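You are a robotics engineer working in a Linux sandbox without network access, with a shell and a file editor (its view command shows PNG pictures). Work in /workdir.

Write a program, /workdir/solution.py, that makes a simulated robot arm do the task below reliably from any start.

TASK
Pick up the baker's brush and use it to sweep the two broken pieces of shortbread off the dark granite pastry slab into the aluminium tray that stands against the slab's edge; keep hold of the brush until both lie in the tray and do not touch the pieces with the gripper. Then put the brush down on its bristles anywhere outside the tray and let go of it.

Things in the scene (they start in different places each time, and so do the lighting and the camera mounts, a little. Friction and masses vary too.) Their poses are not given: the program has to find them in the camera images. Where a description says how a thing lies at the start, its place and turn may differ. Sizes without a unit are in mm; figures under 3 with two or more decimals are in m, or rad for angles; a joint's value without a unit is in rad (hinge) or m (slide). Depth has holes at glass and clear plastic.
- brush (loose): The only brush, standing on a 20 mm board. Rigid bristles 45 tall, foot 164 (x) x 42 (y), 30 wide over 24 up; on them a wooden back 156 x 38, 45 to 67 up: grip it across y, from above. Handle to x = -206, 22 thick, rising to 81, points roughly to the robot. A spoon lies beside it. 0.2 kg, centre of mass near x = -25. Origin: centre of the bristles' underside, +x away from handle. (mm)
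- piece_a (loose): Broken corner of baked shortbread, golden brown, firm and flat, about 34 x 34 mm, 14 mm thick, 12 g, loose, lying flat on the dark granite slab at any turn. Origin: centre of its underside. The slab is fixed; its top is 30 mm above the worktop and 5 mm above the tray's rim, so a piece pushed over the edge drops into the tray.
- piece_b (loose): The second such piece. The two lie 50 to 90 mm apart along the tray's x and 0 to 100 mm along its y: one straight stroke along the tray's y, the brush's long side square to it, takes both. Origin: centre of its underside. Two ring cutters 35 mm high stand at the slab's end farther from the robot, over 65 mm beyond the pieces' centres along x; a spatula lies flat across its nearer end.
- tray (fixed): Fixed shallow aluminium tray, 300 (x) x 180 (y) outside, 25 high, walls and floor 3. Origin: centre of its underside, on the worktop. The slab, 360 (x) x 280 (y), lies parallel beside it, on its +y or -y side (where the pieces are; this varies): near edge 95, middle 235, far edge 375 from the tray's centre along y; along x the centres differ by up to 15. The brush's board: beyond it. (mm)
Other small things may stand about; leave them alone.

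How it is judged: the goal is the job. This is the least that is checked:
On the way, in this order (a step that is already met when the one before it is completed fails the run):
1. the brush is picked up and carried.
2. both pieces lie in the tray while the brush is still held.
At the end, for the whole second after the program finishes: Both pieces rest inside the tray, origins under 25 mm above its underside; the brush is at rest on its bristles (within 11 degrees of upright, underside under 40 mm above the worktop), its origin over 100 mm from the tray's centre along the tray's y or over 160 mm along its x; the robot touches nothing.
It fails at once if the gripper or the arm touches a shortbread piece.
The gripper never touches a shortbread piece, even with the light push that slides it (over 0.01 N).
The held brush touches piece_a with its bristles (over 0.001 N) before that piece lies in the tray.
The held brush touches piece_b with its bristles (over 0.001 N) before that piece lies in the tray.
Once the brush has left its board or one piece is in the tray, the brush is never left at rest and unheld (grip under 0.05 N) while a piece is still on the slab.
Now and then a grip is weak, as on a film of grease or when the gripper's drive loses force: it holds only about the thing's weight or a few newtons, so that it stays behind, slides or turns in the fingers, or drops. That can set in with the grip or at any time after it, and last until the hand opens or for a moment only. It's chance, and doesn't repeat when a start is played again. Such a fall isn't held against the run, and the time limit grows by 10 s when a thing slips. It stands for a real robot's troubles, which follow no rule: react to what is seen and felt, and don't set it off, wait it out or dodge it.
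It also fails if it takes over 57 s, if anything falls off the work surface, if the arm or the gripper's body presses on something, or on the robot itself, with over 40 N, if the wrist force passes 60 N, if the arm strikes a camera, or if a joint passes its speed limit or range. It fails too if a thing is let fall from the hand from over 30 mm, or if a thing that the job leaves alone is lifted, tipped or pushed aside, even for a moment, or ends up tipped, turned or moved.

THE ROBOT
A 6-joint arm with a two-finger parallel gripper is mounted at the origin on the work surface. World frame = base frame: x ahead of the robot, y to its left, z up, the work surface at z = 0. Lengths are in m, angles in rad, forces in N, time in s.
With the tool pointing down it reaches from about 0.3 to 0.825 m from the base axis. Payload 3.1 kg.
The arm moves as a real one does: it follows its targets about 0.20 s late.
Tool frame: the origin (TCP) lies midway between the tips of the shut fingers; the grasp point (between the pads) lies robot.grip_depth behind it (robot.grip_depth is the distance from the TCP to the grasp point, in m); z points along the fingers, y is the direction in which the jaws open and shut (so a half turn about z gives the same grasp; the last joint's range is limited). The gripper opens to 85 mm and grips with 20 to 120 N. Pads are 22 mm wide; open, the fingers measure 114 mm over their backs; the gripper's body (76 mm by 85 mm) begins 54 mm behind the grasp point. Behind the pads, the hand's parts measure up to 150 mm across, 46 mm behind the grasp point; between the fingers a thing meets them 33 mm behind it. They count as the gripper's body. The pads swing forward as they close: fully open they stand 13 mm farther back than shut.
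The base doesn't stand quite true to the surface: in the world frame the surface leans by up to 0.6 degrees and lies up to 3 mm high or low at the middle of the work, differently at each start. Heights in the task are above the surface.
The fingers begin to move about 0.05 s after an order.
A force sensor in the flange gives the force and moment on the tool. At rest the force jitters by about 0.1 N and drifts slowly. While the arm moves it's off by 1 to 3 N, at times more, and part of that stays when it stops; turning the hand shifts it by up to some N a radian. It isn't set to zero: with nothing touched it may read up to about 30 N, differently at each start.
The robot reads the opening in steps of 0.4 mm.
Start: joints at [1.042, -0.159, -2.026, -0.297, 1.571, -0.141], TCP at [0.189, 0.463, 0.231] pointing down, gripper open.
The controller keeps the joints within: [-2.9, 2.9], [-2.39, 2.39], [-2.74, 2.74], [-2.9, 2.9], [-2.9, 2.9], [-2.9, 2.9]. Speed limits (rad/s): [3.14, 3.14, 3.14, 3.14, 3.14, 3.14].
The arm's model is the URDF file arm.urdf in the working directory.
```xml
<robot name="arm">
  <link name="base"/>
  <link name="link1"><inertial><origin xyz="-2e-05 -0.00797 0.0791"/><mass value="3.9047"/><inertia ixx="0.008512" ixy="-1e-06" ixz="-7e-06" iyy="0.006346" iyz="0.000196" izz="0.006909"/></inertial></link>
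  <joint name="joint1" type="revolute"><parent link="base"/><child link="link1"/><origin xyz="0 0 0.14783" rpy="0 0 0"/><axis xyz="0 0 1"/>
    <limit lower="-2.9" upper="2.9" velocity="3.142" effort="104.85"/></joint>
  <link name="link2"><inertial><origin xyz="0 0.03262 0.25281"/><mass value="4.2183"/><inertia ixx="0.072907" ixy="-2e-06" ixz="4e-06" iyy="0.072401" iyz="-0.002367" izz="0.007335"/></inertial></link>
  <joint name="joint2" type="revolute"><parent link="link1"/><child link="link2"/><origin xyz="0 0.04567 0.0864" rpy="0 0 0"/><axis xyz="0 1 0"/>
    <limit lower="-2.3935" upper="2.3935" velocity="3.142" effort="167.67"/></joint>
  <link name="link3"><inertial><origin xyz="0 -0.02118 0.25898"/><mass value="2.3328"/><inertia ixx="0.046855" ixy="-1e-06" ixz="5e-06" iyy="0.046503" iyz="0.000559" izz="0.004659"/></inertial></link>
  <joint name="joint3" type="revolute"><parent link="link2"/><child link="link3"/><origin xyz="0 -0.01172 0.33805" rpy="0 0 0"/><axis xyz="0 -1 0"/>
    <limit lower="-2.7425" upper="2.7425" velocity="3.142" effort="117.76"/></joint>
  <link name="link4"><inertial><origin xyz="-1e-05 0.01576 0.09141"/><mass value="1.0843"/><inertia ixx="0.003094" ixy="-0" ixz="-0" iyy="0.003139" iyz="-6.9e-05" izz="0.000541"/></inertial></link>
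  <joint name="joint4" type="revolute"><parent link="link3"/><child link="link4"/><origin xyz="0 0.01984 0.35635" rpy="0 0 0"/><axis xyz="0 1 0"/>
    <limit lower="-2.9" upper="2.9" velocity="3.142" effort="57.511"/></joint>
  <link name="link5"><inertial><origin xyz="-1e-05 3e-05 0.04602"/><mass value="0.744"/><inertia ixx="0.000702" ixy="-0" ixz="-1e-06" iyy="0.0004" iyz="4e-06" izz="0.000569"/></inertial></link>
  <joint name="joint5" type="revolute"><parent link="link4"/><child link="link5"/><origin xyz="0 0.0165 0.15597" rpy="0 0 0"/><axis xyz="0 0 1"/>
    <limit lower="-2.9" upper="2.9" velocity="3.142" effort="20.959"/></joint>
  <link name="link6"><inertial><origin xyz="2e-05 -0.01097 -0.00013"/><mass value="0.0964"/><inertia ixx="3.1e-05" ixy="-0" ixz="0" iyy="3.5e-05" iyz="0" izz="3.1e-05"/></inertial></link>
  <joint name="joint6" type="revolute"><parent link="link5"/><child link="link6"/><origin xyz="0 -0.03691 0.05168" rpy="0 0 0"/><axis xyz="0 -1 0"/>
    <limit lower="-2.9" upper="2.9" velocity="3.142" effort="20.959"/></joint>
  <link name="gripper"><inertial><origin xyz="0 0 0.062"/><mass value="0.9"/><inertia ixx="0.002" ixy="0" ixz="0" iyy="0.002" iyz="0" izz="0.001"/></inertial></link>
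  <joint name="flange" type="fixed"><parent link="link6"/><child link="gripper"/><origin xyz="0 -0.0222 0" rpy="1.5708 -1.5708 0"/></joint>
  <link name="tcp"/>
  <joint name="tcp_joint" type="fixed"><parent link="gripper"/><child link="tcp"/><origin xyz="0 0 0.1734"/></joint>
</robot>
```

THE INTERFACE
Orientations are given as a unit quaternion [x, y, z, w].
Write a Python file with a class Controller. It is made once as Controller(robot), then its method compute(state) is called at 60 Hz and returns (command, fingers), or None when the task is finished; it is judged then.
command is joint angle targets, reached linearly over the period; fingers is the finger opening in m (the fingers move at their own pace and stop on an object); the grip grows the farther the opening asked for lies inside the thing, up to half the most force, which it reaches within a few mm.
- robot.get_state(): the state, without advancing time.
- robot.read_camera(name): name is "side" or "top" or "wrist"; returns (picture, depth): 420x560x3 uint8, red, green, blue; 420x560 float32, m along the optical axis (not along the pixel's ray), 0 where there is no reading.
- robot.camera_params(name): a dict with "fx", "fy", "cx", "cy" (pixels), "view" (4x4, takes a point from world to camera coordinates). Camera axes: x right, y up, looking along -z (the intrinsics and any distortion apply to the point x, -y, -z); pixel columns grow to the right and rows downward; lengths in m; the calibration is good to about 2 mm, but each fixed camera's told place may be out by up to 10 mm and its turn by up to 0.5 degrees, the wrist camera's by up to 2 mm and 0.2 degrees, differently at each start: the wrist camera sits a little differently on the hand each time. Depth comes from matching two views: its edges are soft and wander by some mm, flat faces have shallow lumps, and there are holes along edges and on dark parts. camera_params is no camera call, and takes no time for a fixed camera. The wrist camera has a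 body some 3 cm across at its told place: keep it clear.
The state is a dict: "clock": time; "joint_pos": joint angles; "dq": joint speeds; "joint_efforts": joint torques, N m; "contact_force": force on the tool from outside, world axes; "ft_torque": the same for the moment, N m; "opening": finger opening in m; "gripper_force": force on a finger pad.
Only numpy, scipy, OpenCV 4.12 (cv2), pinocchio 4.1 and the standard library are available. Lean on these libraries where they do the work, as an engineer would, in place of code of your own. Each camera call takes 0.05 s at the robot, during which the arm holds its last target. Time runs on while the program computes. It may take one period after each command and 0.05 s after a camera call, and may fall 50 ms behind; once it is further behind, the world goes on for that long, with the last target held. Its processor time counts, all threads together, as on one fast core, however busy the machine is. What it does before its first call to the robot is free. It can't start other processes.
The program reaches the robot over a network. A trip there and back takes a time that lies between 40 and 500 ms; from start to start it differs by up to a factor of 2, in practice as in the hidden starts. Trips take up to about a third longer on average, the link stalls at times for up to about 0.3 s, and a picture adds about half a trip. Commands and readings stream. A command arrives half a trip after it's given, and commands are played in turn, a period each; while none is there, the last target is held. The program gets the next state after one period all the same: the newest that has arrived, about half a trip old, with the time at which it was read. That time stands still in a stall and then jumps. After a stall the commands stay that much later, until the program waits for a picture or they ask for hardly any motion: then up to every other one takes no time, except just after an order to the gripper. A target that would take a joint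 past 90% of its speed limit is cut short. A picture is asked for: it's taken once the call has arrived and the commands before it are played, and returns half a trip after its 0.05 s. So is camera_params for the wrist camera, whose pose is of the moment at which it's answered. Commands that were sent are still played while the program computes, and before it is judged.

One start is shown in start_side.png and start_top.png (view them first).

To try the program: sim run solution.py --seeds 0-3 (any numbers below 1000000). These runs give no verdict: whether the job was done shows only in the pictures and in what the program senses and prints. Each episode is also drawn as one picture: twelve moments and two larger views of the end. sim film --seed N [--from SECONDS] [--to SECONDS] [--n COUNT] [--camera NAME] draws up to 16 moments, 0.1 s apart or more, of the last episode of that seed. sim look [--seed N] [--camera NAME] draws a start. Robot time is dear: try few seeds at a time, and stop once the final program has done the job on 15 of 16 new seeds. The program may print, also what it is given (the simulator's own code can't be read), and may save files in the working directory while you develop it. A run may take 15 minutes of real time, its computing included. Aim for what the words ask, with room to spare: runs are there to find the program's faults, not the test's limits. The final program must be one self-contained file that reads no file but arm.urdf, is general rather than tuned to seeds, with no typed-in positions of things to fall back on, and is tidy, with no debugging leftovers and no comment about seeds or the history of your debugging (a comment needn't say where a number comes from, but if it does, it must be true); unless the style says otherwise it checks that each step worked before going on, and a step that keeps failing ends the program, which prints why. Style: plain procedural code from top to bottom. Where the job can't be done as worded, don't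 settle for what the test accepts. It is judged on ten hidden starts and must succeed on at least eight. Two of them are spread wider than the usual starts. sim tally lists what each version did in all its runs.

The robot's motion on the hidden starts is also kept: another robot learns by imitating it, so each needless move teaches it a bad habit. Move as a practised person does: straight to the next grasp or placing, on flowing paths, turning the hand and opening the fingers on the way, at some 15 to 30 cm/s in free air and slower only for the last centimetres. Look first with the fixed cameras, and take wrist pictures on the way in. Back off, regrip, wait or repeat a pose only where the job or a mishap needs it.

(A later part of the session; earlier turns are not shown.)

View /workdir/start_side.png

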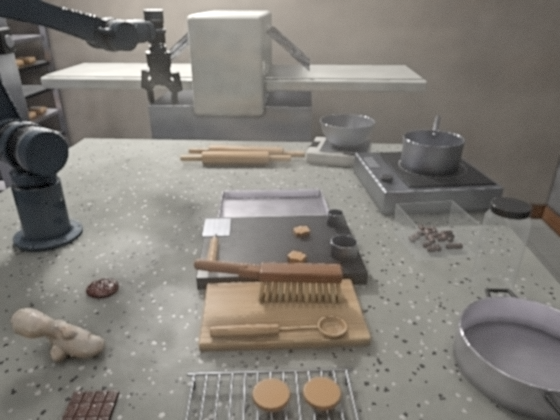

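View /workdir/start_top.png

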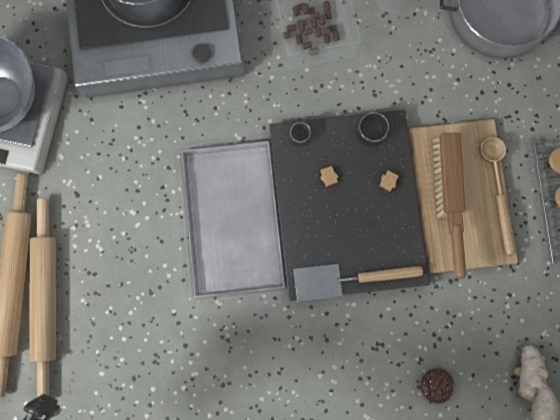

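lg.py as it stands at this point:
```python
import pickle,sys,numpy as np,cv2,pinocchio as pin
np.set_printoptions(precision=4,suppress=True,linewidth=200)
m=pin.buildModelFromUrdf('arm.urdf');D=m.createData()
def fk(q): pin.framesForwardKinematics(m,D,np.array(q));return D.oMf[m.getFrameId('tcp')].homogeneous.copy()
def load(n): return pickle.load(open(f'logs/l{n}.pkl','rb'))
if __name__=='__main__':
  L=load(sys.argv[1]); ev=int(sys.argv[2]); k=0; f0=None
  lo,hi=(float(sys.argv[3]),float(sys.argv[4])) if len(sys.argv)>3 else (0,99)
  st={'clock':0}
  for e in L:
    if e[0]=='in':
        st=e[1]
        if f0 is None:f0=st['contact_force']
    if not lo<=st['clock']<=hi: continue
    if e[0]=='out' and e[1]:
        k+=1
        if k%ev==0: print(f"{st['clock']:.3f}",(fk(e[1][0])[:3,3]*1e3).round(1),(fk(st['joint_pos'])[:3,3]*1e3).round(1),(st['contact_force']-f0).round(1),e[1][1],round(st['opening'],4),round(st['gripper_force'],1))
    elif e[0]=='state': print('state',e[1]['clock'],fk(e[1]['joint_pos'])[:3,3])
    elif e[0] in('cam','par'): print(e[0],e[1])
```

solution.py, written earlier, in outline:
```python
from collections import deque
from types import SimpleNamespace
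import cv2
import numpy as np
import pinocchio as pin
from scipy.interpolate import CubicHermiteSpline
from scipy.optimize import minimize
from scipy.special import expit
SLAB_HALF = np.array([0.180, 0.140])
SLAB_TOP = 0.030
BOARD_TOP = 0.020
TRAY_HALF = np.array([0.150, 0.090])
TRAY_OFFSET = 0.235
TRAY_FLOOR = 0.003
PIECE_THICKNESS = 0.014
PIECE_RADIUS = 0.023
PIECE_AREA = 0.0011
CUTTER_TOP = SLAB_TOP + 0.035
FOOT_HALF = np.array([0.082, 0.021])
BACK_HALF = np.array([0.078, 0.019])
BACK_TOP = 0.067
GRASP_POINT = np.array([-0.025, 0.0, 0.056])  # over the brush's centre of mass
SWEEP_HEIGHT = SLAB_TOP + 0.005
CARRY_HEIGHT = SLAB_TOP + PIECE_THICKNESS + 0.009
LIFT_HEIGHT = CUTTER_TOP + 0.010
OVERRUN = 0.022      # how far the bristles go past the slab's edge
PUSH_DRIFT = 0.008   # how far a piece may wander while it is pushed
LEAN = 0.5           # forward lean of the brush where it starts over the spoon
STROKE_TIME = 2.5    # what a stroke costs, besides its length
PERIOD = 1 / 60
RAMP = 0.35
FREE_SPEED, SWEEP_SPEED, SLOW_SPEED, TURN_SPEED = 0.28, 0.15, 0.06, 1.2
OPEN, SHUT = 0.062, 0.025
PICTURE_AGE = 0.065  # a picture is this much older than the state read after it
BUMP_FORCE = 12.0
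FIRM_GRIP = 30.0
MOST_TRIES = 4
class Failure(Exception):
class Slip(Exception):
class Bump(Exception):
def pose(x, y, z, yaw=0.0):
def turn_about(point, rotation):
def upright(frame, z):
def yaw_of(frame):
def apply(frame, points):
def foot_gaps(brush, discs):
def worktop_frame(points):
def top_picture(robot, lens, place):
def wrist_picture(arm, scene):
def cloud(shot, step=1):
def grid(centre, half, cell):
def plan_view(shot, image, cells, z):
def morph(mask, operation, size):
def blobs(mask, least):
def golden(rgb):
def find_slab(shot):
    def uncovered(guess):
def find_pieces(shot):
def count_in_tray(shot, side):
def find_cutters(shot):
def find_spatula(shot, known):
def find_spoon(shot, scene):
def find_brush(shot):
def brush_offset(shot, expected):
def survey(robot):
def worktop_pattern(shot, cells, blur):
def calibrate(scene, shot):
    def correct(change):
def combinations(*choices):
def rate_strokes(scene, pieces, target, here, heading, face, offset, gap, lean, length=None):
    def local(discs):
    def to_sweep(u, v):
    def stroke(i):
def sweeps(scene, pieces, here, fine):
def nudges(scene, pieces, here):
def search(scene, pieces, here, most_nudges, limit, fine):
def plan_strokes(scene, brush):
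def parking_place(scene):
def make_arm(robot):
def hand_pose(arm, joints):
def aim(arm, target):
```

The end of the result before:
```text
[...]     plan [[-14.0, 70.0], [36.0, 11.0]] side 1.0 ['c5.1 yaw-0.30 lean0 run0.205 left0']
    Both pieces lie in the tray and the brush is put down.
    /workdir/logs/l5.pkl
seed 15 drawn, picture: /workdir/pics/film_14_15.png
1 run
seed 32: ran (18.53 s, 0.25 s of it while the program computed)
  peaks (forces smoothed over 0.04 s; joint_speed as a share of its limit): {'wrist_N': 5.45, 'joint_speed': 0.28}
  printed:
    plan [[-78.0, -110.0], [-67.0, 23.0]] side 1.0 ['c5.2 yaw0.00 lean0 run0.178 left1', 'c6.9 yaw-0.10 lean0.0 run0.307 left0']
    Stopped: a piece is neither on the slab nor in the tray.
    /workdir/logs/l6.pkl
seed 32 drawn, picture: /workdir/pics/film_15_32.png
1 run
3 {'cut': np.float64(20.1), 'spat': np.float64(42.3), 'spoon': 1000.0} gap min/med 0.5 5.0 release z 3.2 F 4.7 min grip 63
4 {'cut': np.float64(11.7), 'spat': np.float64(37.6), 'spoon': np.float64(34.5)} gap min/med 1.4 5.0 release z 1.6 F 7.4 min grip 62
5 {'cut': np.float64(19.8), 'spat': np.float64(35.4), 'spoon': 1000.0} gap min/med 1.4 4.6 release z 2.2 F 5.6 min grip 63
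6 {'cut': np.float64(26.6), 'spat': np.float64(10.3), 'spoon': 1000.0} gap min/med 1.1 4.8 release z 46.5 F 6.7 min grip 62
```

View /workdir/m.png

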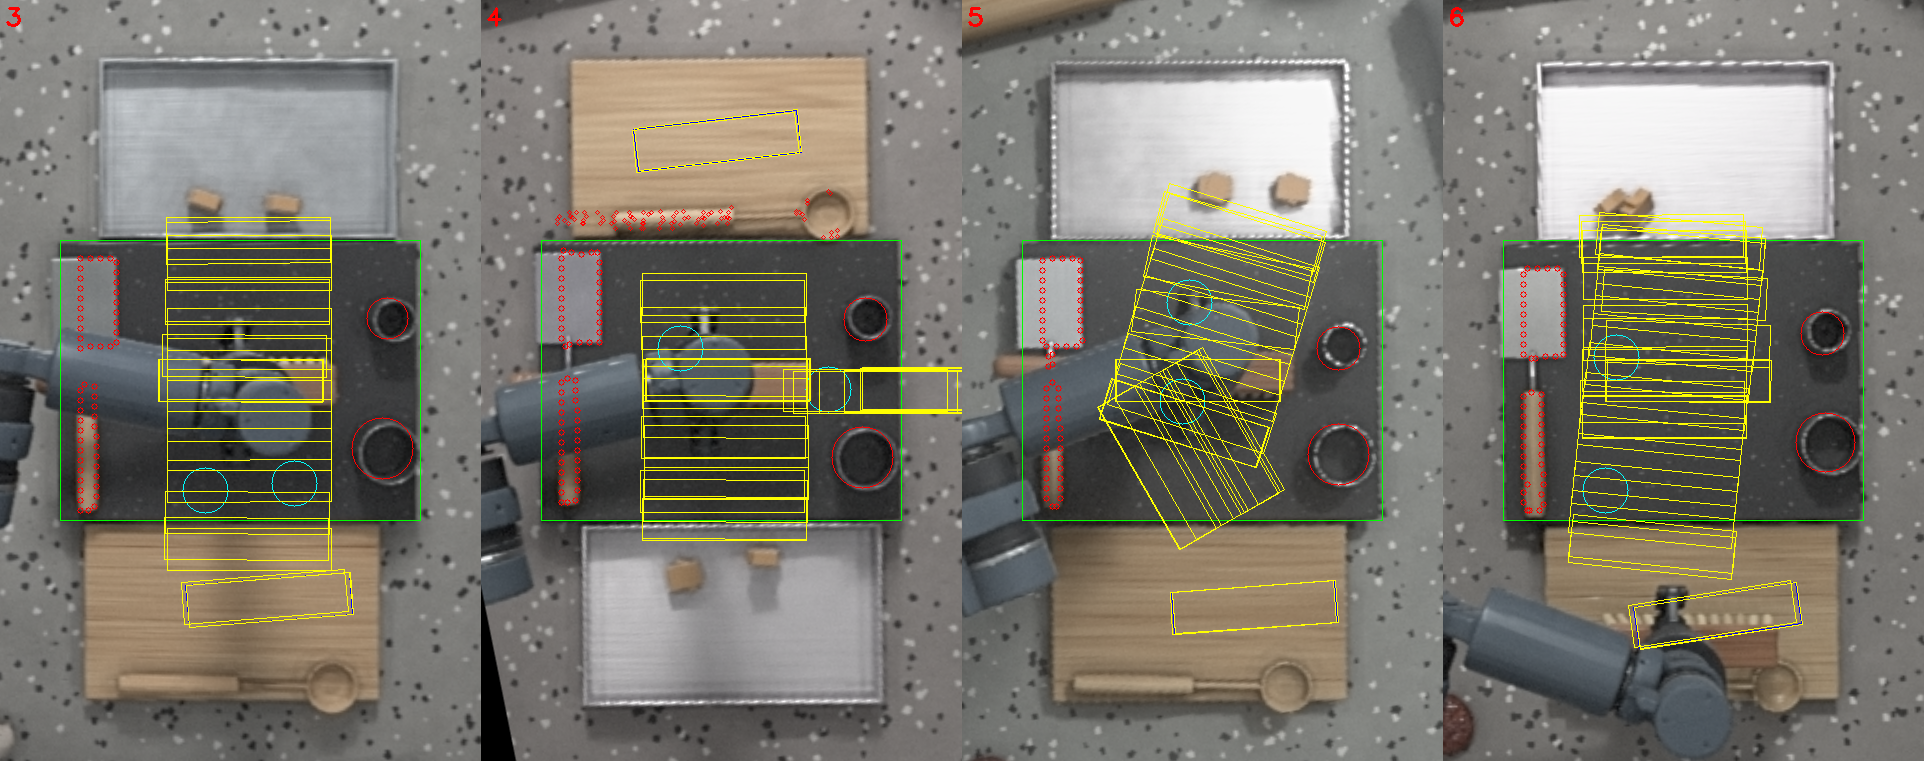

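```bash
cd /workdir; cat > sh.py <<'E'
from lg import *; import solution as S
from types import SimpleNamespace as NS
L=load(0); par=[e[2] for e in L if e[0]=='par' and e[1]=='wrist'][0]; st=[e[1] for e in L if e[0]=='state'][1]
M=np.linalg.inv(par['view']@fk(st['joint_pos'])); W=[i for i,e in enumerate(L) if e[0]=='cam' and e[1]=='wrist']
i=W[3]; sh=NS(rgb=L[i][2][0],depth=L[i][2][1],lens=par,place=fk(L[i+1][1]['joint_pos'])@M)
P=S.cloud(sh)[190:200,490:500].reshape(-1,3); c=np.nanmedian(P,0); cells=S.grid(c[:2],(.035,.035),.0001)
im=S.plan_view(sh,sh.rgb,cells,c[2])[...,::-1].copy()
for k in range(0,701,100): cv2.line(im,(k,0),(k,700),(0,255,0)); cv2.line(im,(0,k),(700,k),(0,255,0))
cv2.imwrite('m.png',im)
E
python3 sh.py
cat > drop.py <<'E'
import numpy as np
rng=np.random.default_rng(0)
V=[.04,.07,.1,.15,.2,.25,.3,.36]; OV=[.008,.014,.022,.035]; K=40
v,ov,_=[a.ravel() for a in np.meshgrid(V,OV,range(K),indexing='ij')]; N=len(v)
a=rng.uniform(.014,.019,N); b=.007; mu=rng.uniform(.3,.8,N); gap=rng.uniform(.003,.007,N); m=.012; I=m*(a*a+b*b)/3
p=np.c_[-.03+0*a,.03+b+0*a]; vel=np.c_[v,0*v]; th=np.zeros(N); w=np.zeros(N); dt=4e-5; k=4000; c=5
f=p[:,0]-a; fv=v.copy()
def force(pt,n,d,vo):
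    r=pt-p; u=vel+w[:,None]*np.c_[-r[:,1],r[:,0]]-vo; vn=(u*n).sum(1); t=np.c_[-n[:,1],n[:,0]]; vt=(u*t).sum(1)
    fn=np.where(d>0,np.maximum(k*d-c*vn,0),0); ft=np.clip(-20*vt,-mu*fn,mu*fn); F=fn[:,None]*n+ft[:,None]*t
    return F,r[:,0]*F[:,1]-r[:,1]*F[:,0]
def box(q,lo,hi):
    D=np.c_[hi[0]-q[:,0],q[:,0]-lo[0],hi[1]-q[:,1],q[:,1]-lo[1]]; j=D.argmin(1); return D.min(1),np.array([[1,0],[-1,0],[0,1],[0,-1.]])[j]
Z=np.zeros((N,2))
for s in range(int(1.5/dt)):
    fv=np.minimum(v,np.maximum(ov-f,0)/(.15)+.0) if False else v*np.clip((ov-f)/(v*.28),0,1)**.6
    f=f+fv*dt; F=np.zeros((N,2)); F[:,1]=-m*9.81; T=np.zeros(N); ex=np.c_[np.cos(th),np.sin(th)]; ey=np.c_[-ex[:,1],ex[:,0]]; vb=np.c_[fv,0*v]
    for sx in(1,-1):
        for sy in(1,-1):
            q=p+sx*a[:,None]*ex+sy*b*ey
            for lo,hi,vo in(((-1,-1),(0,.03),Z),((.005,-1),(.008,.025),Z),((-1,-1),(1,.003),Z),((f-.042,.03+gap),(f,1),vb)):
                d,n=box(q,lo,hi)
                if (d>0).any(): x,y=force(q,n,d,vo); F+=x; T+=y
    for q,vo in((Z+(0,.03),Z),(Z+(.008,.025),Z),(np.c_[f,.03+gap],vb)):
        l=np.c_[((q-p)*ex).sum(1),((q-p)*ey).sum(1)]; d,n=box(l,(-a,-b),(a,b)); x,y=force(q,-(n[:,:1]*ex+n[:,1:]*ey),d,vo); F+=x; T+=y
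    vel+=F/m*dt; w+=T/I*dt; p+=vel*dt; th+=w*dt
deg=(-np.degrees(th))%360; z=p[:,1]-b*np.cos(th)
for vv in V:
    print(vv,end=': ')
    for o in OV:
        s=(v==vv)&(ov==o); d=deg[s]; fl=(d<5)|(d>355); ed=abs(d%180-90)<5; up=abs(d-180)<5
        print(f'[ov{o} flat{fl.sum():2} flip{up.sum():2} edge{ed.sum():2} other{K-fl.sum()-ed.sum()-up.sum():2} zmax{z[s].max()*1e3:.0f}]',end=' ')
    print()
E
time python3 drop.py
```

View /workdir/m.png

```text
0.04: [ov0.008 flat 0 flip38 edge 2 other 0 zmax19] [ov0.014 flat 0 flip35 edge 5 other 0 zmax19] [ov0.022 flat 1 flip37 edge 2 other 0 zmax21] [ov0.035 flat 1 flip36 edge 3 other 0 zmax21] 
0.07: [ov0.008 flat 0 flip34 edge 6 other 0 zmax21] [ov0.014 flat 0 flip29 edge11 other 0 zmax21] [ov0.022 flat 0 flip35 edge 4 other 1 zmax23] [ov0.035 flat 0 flip33 edge 7 other 0 zmax19] 
0.1: [ov0.008 flat 0 flip30 edge10 other 0 zmax20] [ov0.014 flat 0 flip33 edge 7 other 0 zmax20] [ov0.022 flat 0 flip34 edge 3 other 3 zmax23] [ov0.035 flat 0 flip37 edge 3 other 0 zmax18] 
0.15: [ov0.008 flat 0 flip28 edge12 other 0 zmax20] [ov0.014 flat 0 flip31 edge 9 other 0 zmax21] [ov0.022 flat 0 flip35 edge 2 other 3 zmax24] [ov0.035 flat 0 flip34 edge 5 other 1 zmax25] 
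0.2: [ov0.008 flat 0 flip33 edge 7 other 0 zmax20] [ov0.014 flat 0 flip36 edge 4 other 0 zmax21] [ov0.022 flat 0 flip31 edge 6 other 3 zmax23] [ov0.035 flat 0 flip35 edge 2 other 3 zmax25] 
0.25: [ov0.008 flat 0 flip33 edge 7 other 0 zmax20] [ov0.014 flat 0 flip36 edge 4 other 0 zmax21] [ov0.022 flat 0 flip37 edge 2 other 1 zmax23] [ov0.035 flat 0 flip35 edge 2 other 3 zmax24] 
0.3: [ov0.008 flat 0 flip34 edge 6 other 0 zmax20] [ov0.014 flat 0 flip33 edge 7 other 0 zmax21] [ov0.022 flat 0 flip33 edge 7 other 0 zmax21] [ov0.035 flat 0 flip34 edge 1 other 5 zmax24] 
0.36: [ov0.008 flat 0 flip36 edge 4 other 0 zmax20] [ov0.014 flat 0 flip34 edge 6 other 0 zmax21] [ov0.022 flat 0 flip34 edge 6 other 0 zmax21] [ov0.035 flat 0 flip33 edge 0 other 7 zmax24] 

real	2m17.600s
user	2m17.814s
sys	0m0.036s
```

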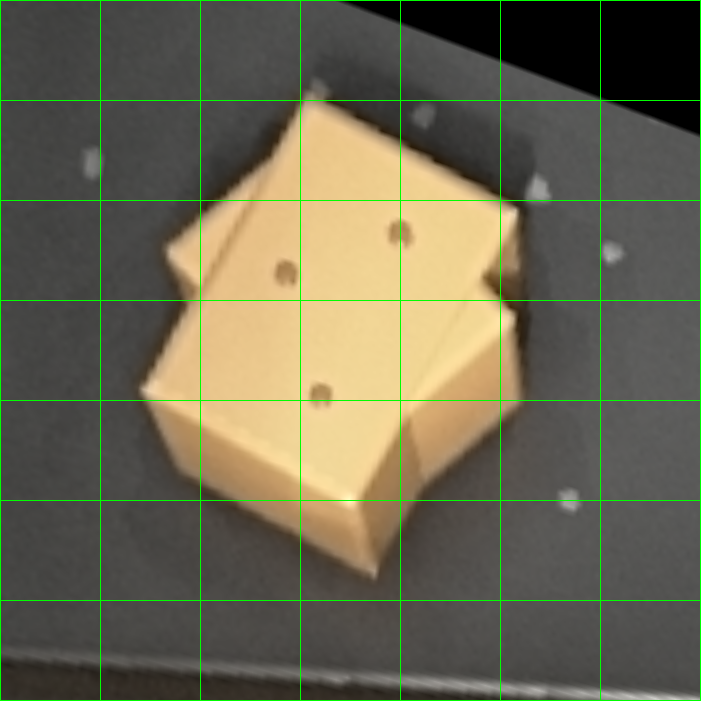

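```bash
cd /workdir; cat > t4.py <<'E'
from lg import *; import solution as S
from types import SimpleNamespace as NS
from scipy.interpolate import CubicHermiteSpline as H
for n in sys.argv[1:]:
    L=load(n); sc=NS(**L[-1][1]); par=[e[2] for e in L if e[0]=='par' and e[1]=='wrist'][0]; st=[e[1] for e in L if e[0]=='state'][0]
    M=np.linalg.inv(par['view']@fk(st['joint_pos'])); print('log',n,[e[1] for e in L if e[0]=='plan'][0]['pieces'][:,:2].ravel()*1e3)
    for i,e in enumerate(L):
        if e[0] in('in','state'): prev=e[1]
        if e[0]!='cam': continue
        if e[1]=='wrist':
            s=L[i+1][1]; q=H([prev['clock'],s['clock']],[prev['joint_pos'],s['joint_pos']],[prev['dq'],s['dq']])(s['clock']-.065)
            sh=NS(rgb=e[2][0],depth=e[2][1],lens=par,place=np.linalg.inv(sc.frame)@fk(q)@M); tol=.004
        else: sh=NS(**vars(sc.top)); sh.rgb,sh.depth=e[2]; tol=.02
        cells=S.grid((0,0),(.12,.14),.0015); cr=S.golden(S.plan_view(sh,sh.rgb,cells,.044)); P=S.cloud(sh); h=S.plan_view(sh,P[...,2].astype(np.float32),cells,.044)
        r=[((cells[b].mean(0)*1e3).round(1).tolist(),int(b.sum()*2.25)) for b in S.blobs(cr&~(abs(h-.044)>tol),100) if b.sum()<900]
        m_=(abs(P[...,0])<.09)&(abs(P[...,1])<.13)&(abs(P[...,2]-.03)<.006)
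        print('  ',e[1],prev['clock'],r,'slab z %.1f'%(np.median(P[m_][:,2])*1e3) if m_.any() else '')
        if e[1]=='top':
            cells=S.grid((0,sc.side*.235),(.16,.09),.0015); print('      tray',[int(b.sum()*2.25) for b in S.blobs(S.golden(S.plan_view(sh,sh.rgb,cells,.017)),20)])
E
python3 t4.py 3 4 5 6
```

```text
log 3 [  54.4603 -103.1932  -35.3832 -109.988 ]
   top 0.025 [([54.5, -103.2], 1217), ([-35.4, -110.0], 1127)] slab z 29.7
      tray []
   wrist 3.7583 [([55.6, -105.2], 918), ([-34.7, -111.8], 859)] slab z 30.0
   wrist 6.0083 [([-34.8, -114.1], 927), ([52.4, -115.5], 454)] slab z 30.5
   wrist 6.7083 [([54.9, -106.0], 879), ([-33.4, -111.4], 810)] slab z 29.3
   wrist 10.5333 [] slab z 28.7
   top 10.65 [([59.7, -2.3], 290)] slab z 30.1
      tray [384, 378]
   wrist 12.5083 [] slab z 28.7
log 4 [106.5056  -8.7317 -41.3072  31.5372]
   top 0.0333 [([-41.3, 31.5], 1149), ([105.1, -8.5], 1109)] slab z 29.7
      tray []
   wrist 1.8917 [([-41.4, 34.8], 936), ([102.0, 4.1], 315)] slab z 30.0
   wrist 4.3333 [] slab z 31.1
   wrist 6.2083 [] slab z 31.3
   wrist 8.3583 [] slab z 31.3
   wrist 8.9167 [] slab z 31.8
   wrist 10.0667 [([-40.6, 30.3], 931), ([45.3, -6.6], 891)] slab z 31.1
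   wrist 13.5333 [] slab z 30.4
   top 13.675 [([38.7, 0.2], 411)] slab z 30.1
      tray [762, 375]
   wrist 15.4333 [] slab z 30.6
log 5 [-20.2241 -21.0771 -12.6404  77.9486]
   top 0.0417 [([-20.2, -21.1], 1109), ([-12.6, 77.9], 985)] slab z 29.4
      tray []
   wrist 2.9833 [([-20.0, -25.5], 618)] slab z 30.0
   wrist 5.375 [] slab z 32.4
   wrist 6.8667 [] slab z 29.2
   wrist 9.1 [] slab z 32.1
   wrist 10.425 [([-14.0, 73.7], 717), ([32.0, 7.0], 420)] slab z 29.2
   wrist 10.9417 [([-12.7, 71.7], 567), ([32.1, 6.3], 492)] slab z 29.2
   wrist 14.3083 [] slab z 29.1
   top 14.4833 [] slab z 29.9
      tray [582, 470]
   wrist 16.1333 [] slab z 30.1
log 6 [ -77.5061 -109.6646  -66.7165   22.5884]
   top 0.0333 [([-77.5, -109.7], 1107), ([-66.7, 22.6], 1107)] slab z 29.8
      tray []
   wrist 3.075 [([-75.7, -107.6], 891)] slab z 30.0
   wrist 5.325 [] slab z 31.6
   wrist 6.5417 [([-75.5, -106.4], 825), ([-63.9, 26.4], 585)] slab z 29.4
   wrist 9.3083 [] slab z 29.6
   wrist 10.8833 [] slab z 30.6
   wrist 14.8667 [] slab z 29.3
   top 14.9917 [([55.1, -4.0], 472)] slab z 29.6
      tray [1212]
   wrist 15.5917 [] slab z 30.3
   wrist 16.975 [] slab z 30.8
   top 17.1 [] slab z 29.5
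      tray [1197]
```

```bash
cd /workdir; cat > t5.py <<'E'
import cv2,numpy as np,solution as S,pickle
from types import SimpleNamespace as NS
np.set_printoptions(precision=2,suppress=True,linewidth=200)
rows=[];shots={}
for s in range(160):
    im=cv2.imread(f'looks/{s}.png')[...,::-1].copy(); r=cv2.medianBlur(im,5); g=r.max(2)
    best=None
    for k in(1.15,1.25,1.35,1.5):
        t=np.percentile(g[120:330,200:380],15)*k
        m=cv2.morphologyEx(((g<t)&(r[...,0]<1.25*r[...,2])).astype(np.uint8),cv2.MORPH_OPEN,np.ones((3,3))); m[:75]=0
        n,l,st,_=cv2.connectedComponentsWithStats(m); j=1+st[1:,4].argmax()
        c,(w,h),a=cv2.minAreaRect(np.argwhere(l==j)[:,::-1].astype(np.float32))
        if w>h: w,h,a=h,w,a-90
        if a>45:a-=180
        e=abs(w-141)+abs(h-182)
        if best is None or e<best[0]: best=(e,c,w,a)
    e,c,w,a=best
    if e>22: print('skip',s); continue
    f=593;D=f*.28/w
    pl=S.pose(0,0,D+.03,np.radians(a)-np.pi/2)
    sh=NS(rgb=im,depth=np.full((420,560),D-.007,np.float32),lens=dict(fx=f,fy=f,cx=c[0],cy=c[1]),place=pl); shots[s]=sh
    cells=S.grid((0,0),(.11,.13),.002); v=S.plan_view(sh,cv2.medianBlur(im,3),cells,.03); work=np.median(g[330:400,100:450])
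    P=S.find_pieces(sh)
    if len(P)!=2: print('pieces',s,len(P)); continue
    cells=S.grid((0,0),(.17,.14),.0015); pv=S.plan_view(sh,im,cells,.044); ar=[b.sum()*2.25 for b in S.blobs(S.golden(pv),200) if np.linalg.norm(P[:,:2]-cells[b].mean(0),axis=1).min()<.01]
    pc=S.plan_view(sh,im,S.grid(P[0,:2],(.006,.006),.002),.044).reshape(-1,3).mean(0)
    C=S.find_cutters(sh); sp=S.find_spatula(sh,[*C[:,:3],*P])
    bl=np.median(S.plan_view(sh,im.max(2),S.grid((-.15,.08),(.01,.015),.002),.03))
    tr=[S.plan_view(sh,im,S.grid((0,k*.235),(.13,.07),.003),.01).astype(float).reshape(-1,3) for k in(1,-1)]; ch=[(t[:,0]-t[:,2])/t[:,0] for t in tr]; k=np.argmin([np.median(x) for x in ch])
    rows.append([s,np.percentile(v.max(2),85)/work,np.median(v[...,0]/v[...,2]),min(ar),(pc[0]-pc[2])/pc[0],pc[0]-pc[2],C[:,2].min()*1e3,C[:,2].max()*1e3,len(sp),sp[:,0].max()*1e3,bl/np.median(v.max(2)),np.median(ch[k]),ch[k].max()])
R=np.array(rows); 
for j,nm in enumerate('slab/work slab_r/b area sat r-b rmin rmax nspat spatx blade traychroma traychromamax'.split(),1): print(nm,np.percentile(R[:,j],[0,3,50,97,100]),R[R[:,j].argmin(),0],R[R[:,j].argmax(),0])
pickle.dump(shots,open('data/shots.pk','wb'))
from lg import load
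for n in (3,5,6):
    L=load(n); sc=NS(**L[-1][1]); im=[e[2][0] for e in L if e[0]=='cam' and e[1]=='top'][-1]
    t=S.plan_view(sc.top,im,S.grid((0,sc.side*.235),(.16,.09),.0015),.017).astype(float); c=(t[...,0]-t[...,2])/t[...,0]; c-=np.median(c)
    print(n,np.percentile(c,99.7),[[int(b.sum()*2.25) for b in S.blobs(c>k,20)] for k in(.1,.13,.16,.2)])
E
OMP_NUM_THREADS=1 python3 t5.py
```

```text
skip 1
skip 2
skip 5
pieces 8 1
skip 9
skip 14
skip 15
skip 18
pieces 25 1
skip 26
skip 28
skip 29
skip 30
skip 31
skip 34
skip 43
skip 44
skip 45
skip 47
skip 48
skip 50
skip 53
skip 54
skip 55
skip 56
skip 57
pieces 58 1
skip 59
pieces 60 0
skip 64
skip 66
skip 67
pieces 68 1
pieces 70 0
pieces 71 1
skip 72
pieces 73 0
skip 75
pieces 77 0
pieces 81 1
skip 82
skip 89
pieces 91 0
skip 94
skip 95
skip 101
skip 103
skip 105
skip 106
pieces 107 1
skip 108
skip 109
pieces 113 0
skip 114
skip 115
skip 116
skip 119
skip 123
skip 124
skip 127
skip 128
skip 129
skip 130
skip 133
skip 134
skip 136
skip 137
skip 139
skip 140
skip 142
skip 145
skip 149
skip 150
skip 153
skip 155
slab/work [0.42 0.46 0.55 0.67 0.7 ] 157.0 99.0
slab_r/b [0.97 0.97 0.99 1.01 1.03] 46.0 144.0
area [ 879.75  906.84  978.75 1094.58 1201.5 ] 90.0 78.0
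sat [0.37 0.38 0.39 0.4  0.41] 13.0 11.0
r-b [54.65 57.07 66.65 74.96 76.63] 157.0 76.0
rmin [18. 19. 20. 21. 22.] 11.0 35.0
rmax [26. 27. 28. 30. 31.] 11.0 35.0
nspat [ 53.    53.    59.   117.44 145.  ] 33.0 11.0
spatx [-120.   -114.96 -102.    160.    160.  ] 157.0 11.0
blade [1.65 1.79 2.22 2.64 2.78] 79.0 65.0
traychroma [-0.07 -0.06 -0.03  0.    0.01] 22.0 144.0
traychromamax [-0.05 -0.03  0.01  0.07  0.09] 87.0 132.0
3 0.38382480828523996 [[897, 886], [805, 771], [726, 699], [621, 607]]
5 0.3112244897959184 [[1161, 1116], [1064, 1021], [965, 931], [819, 783]]
6 0.36923076923076925 [[1836], [1662], [1523], [1383]]
```

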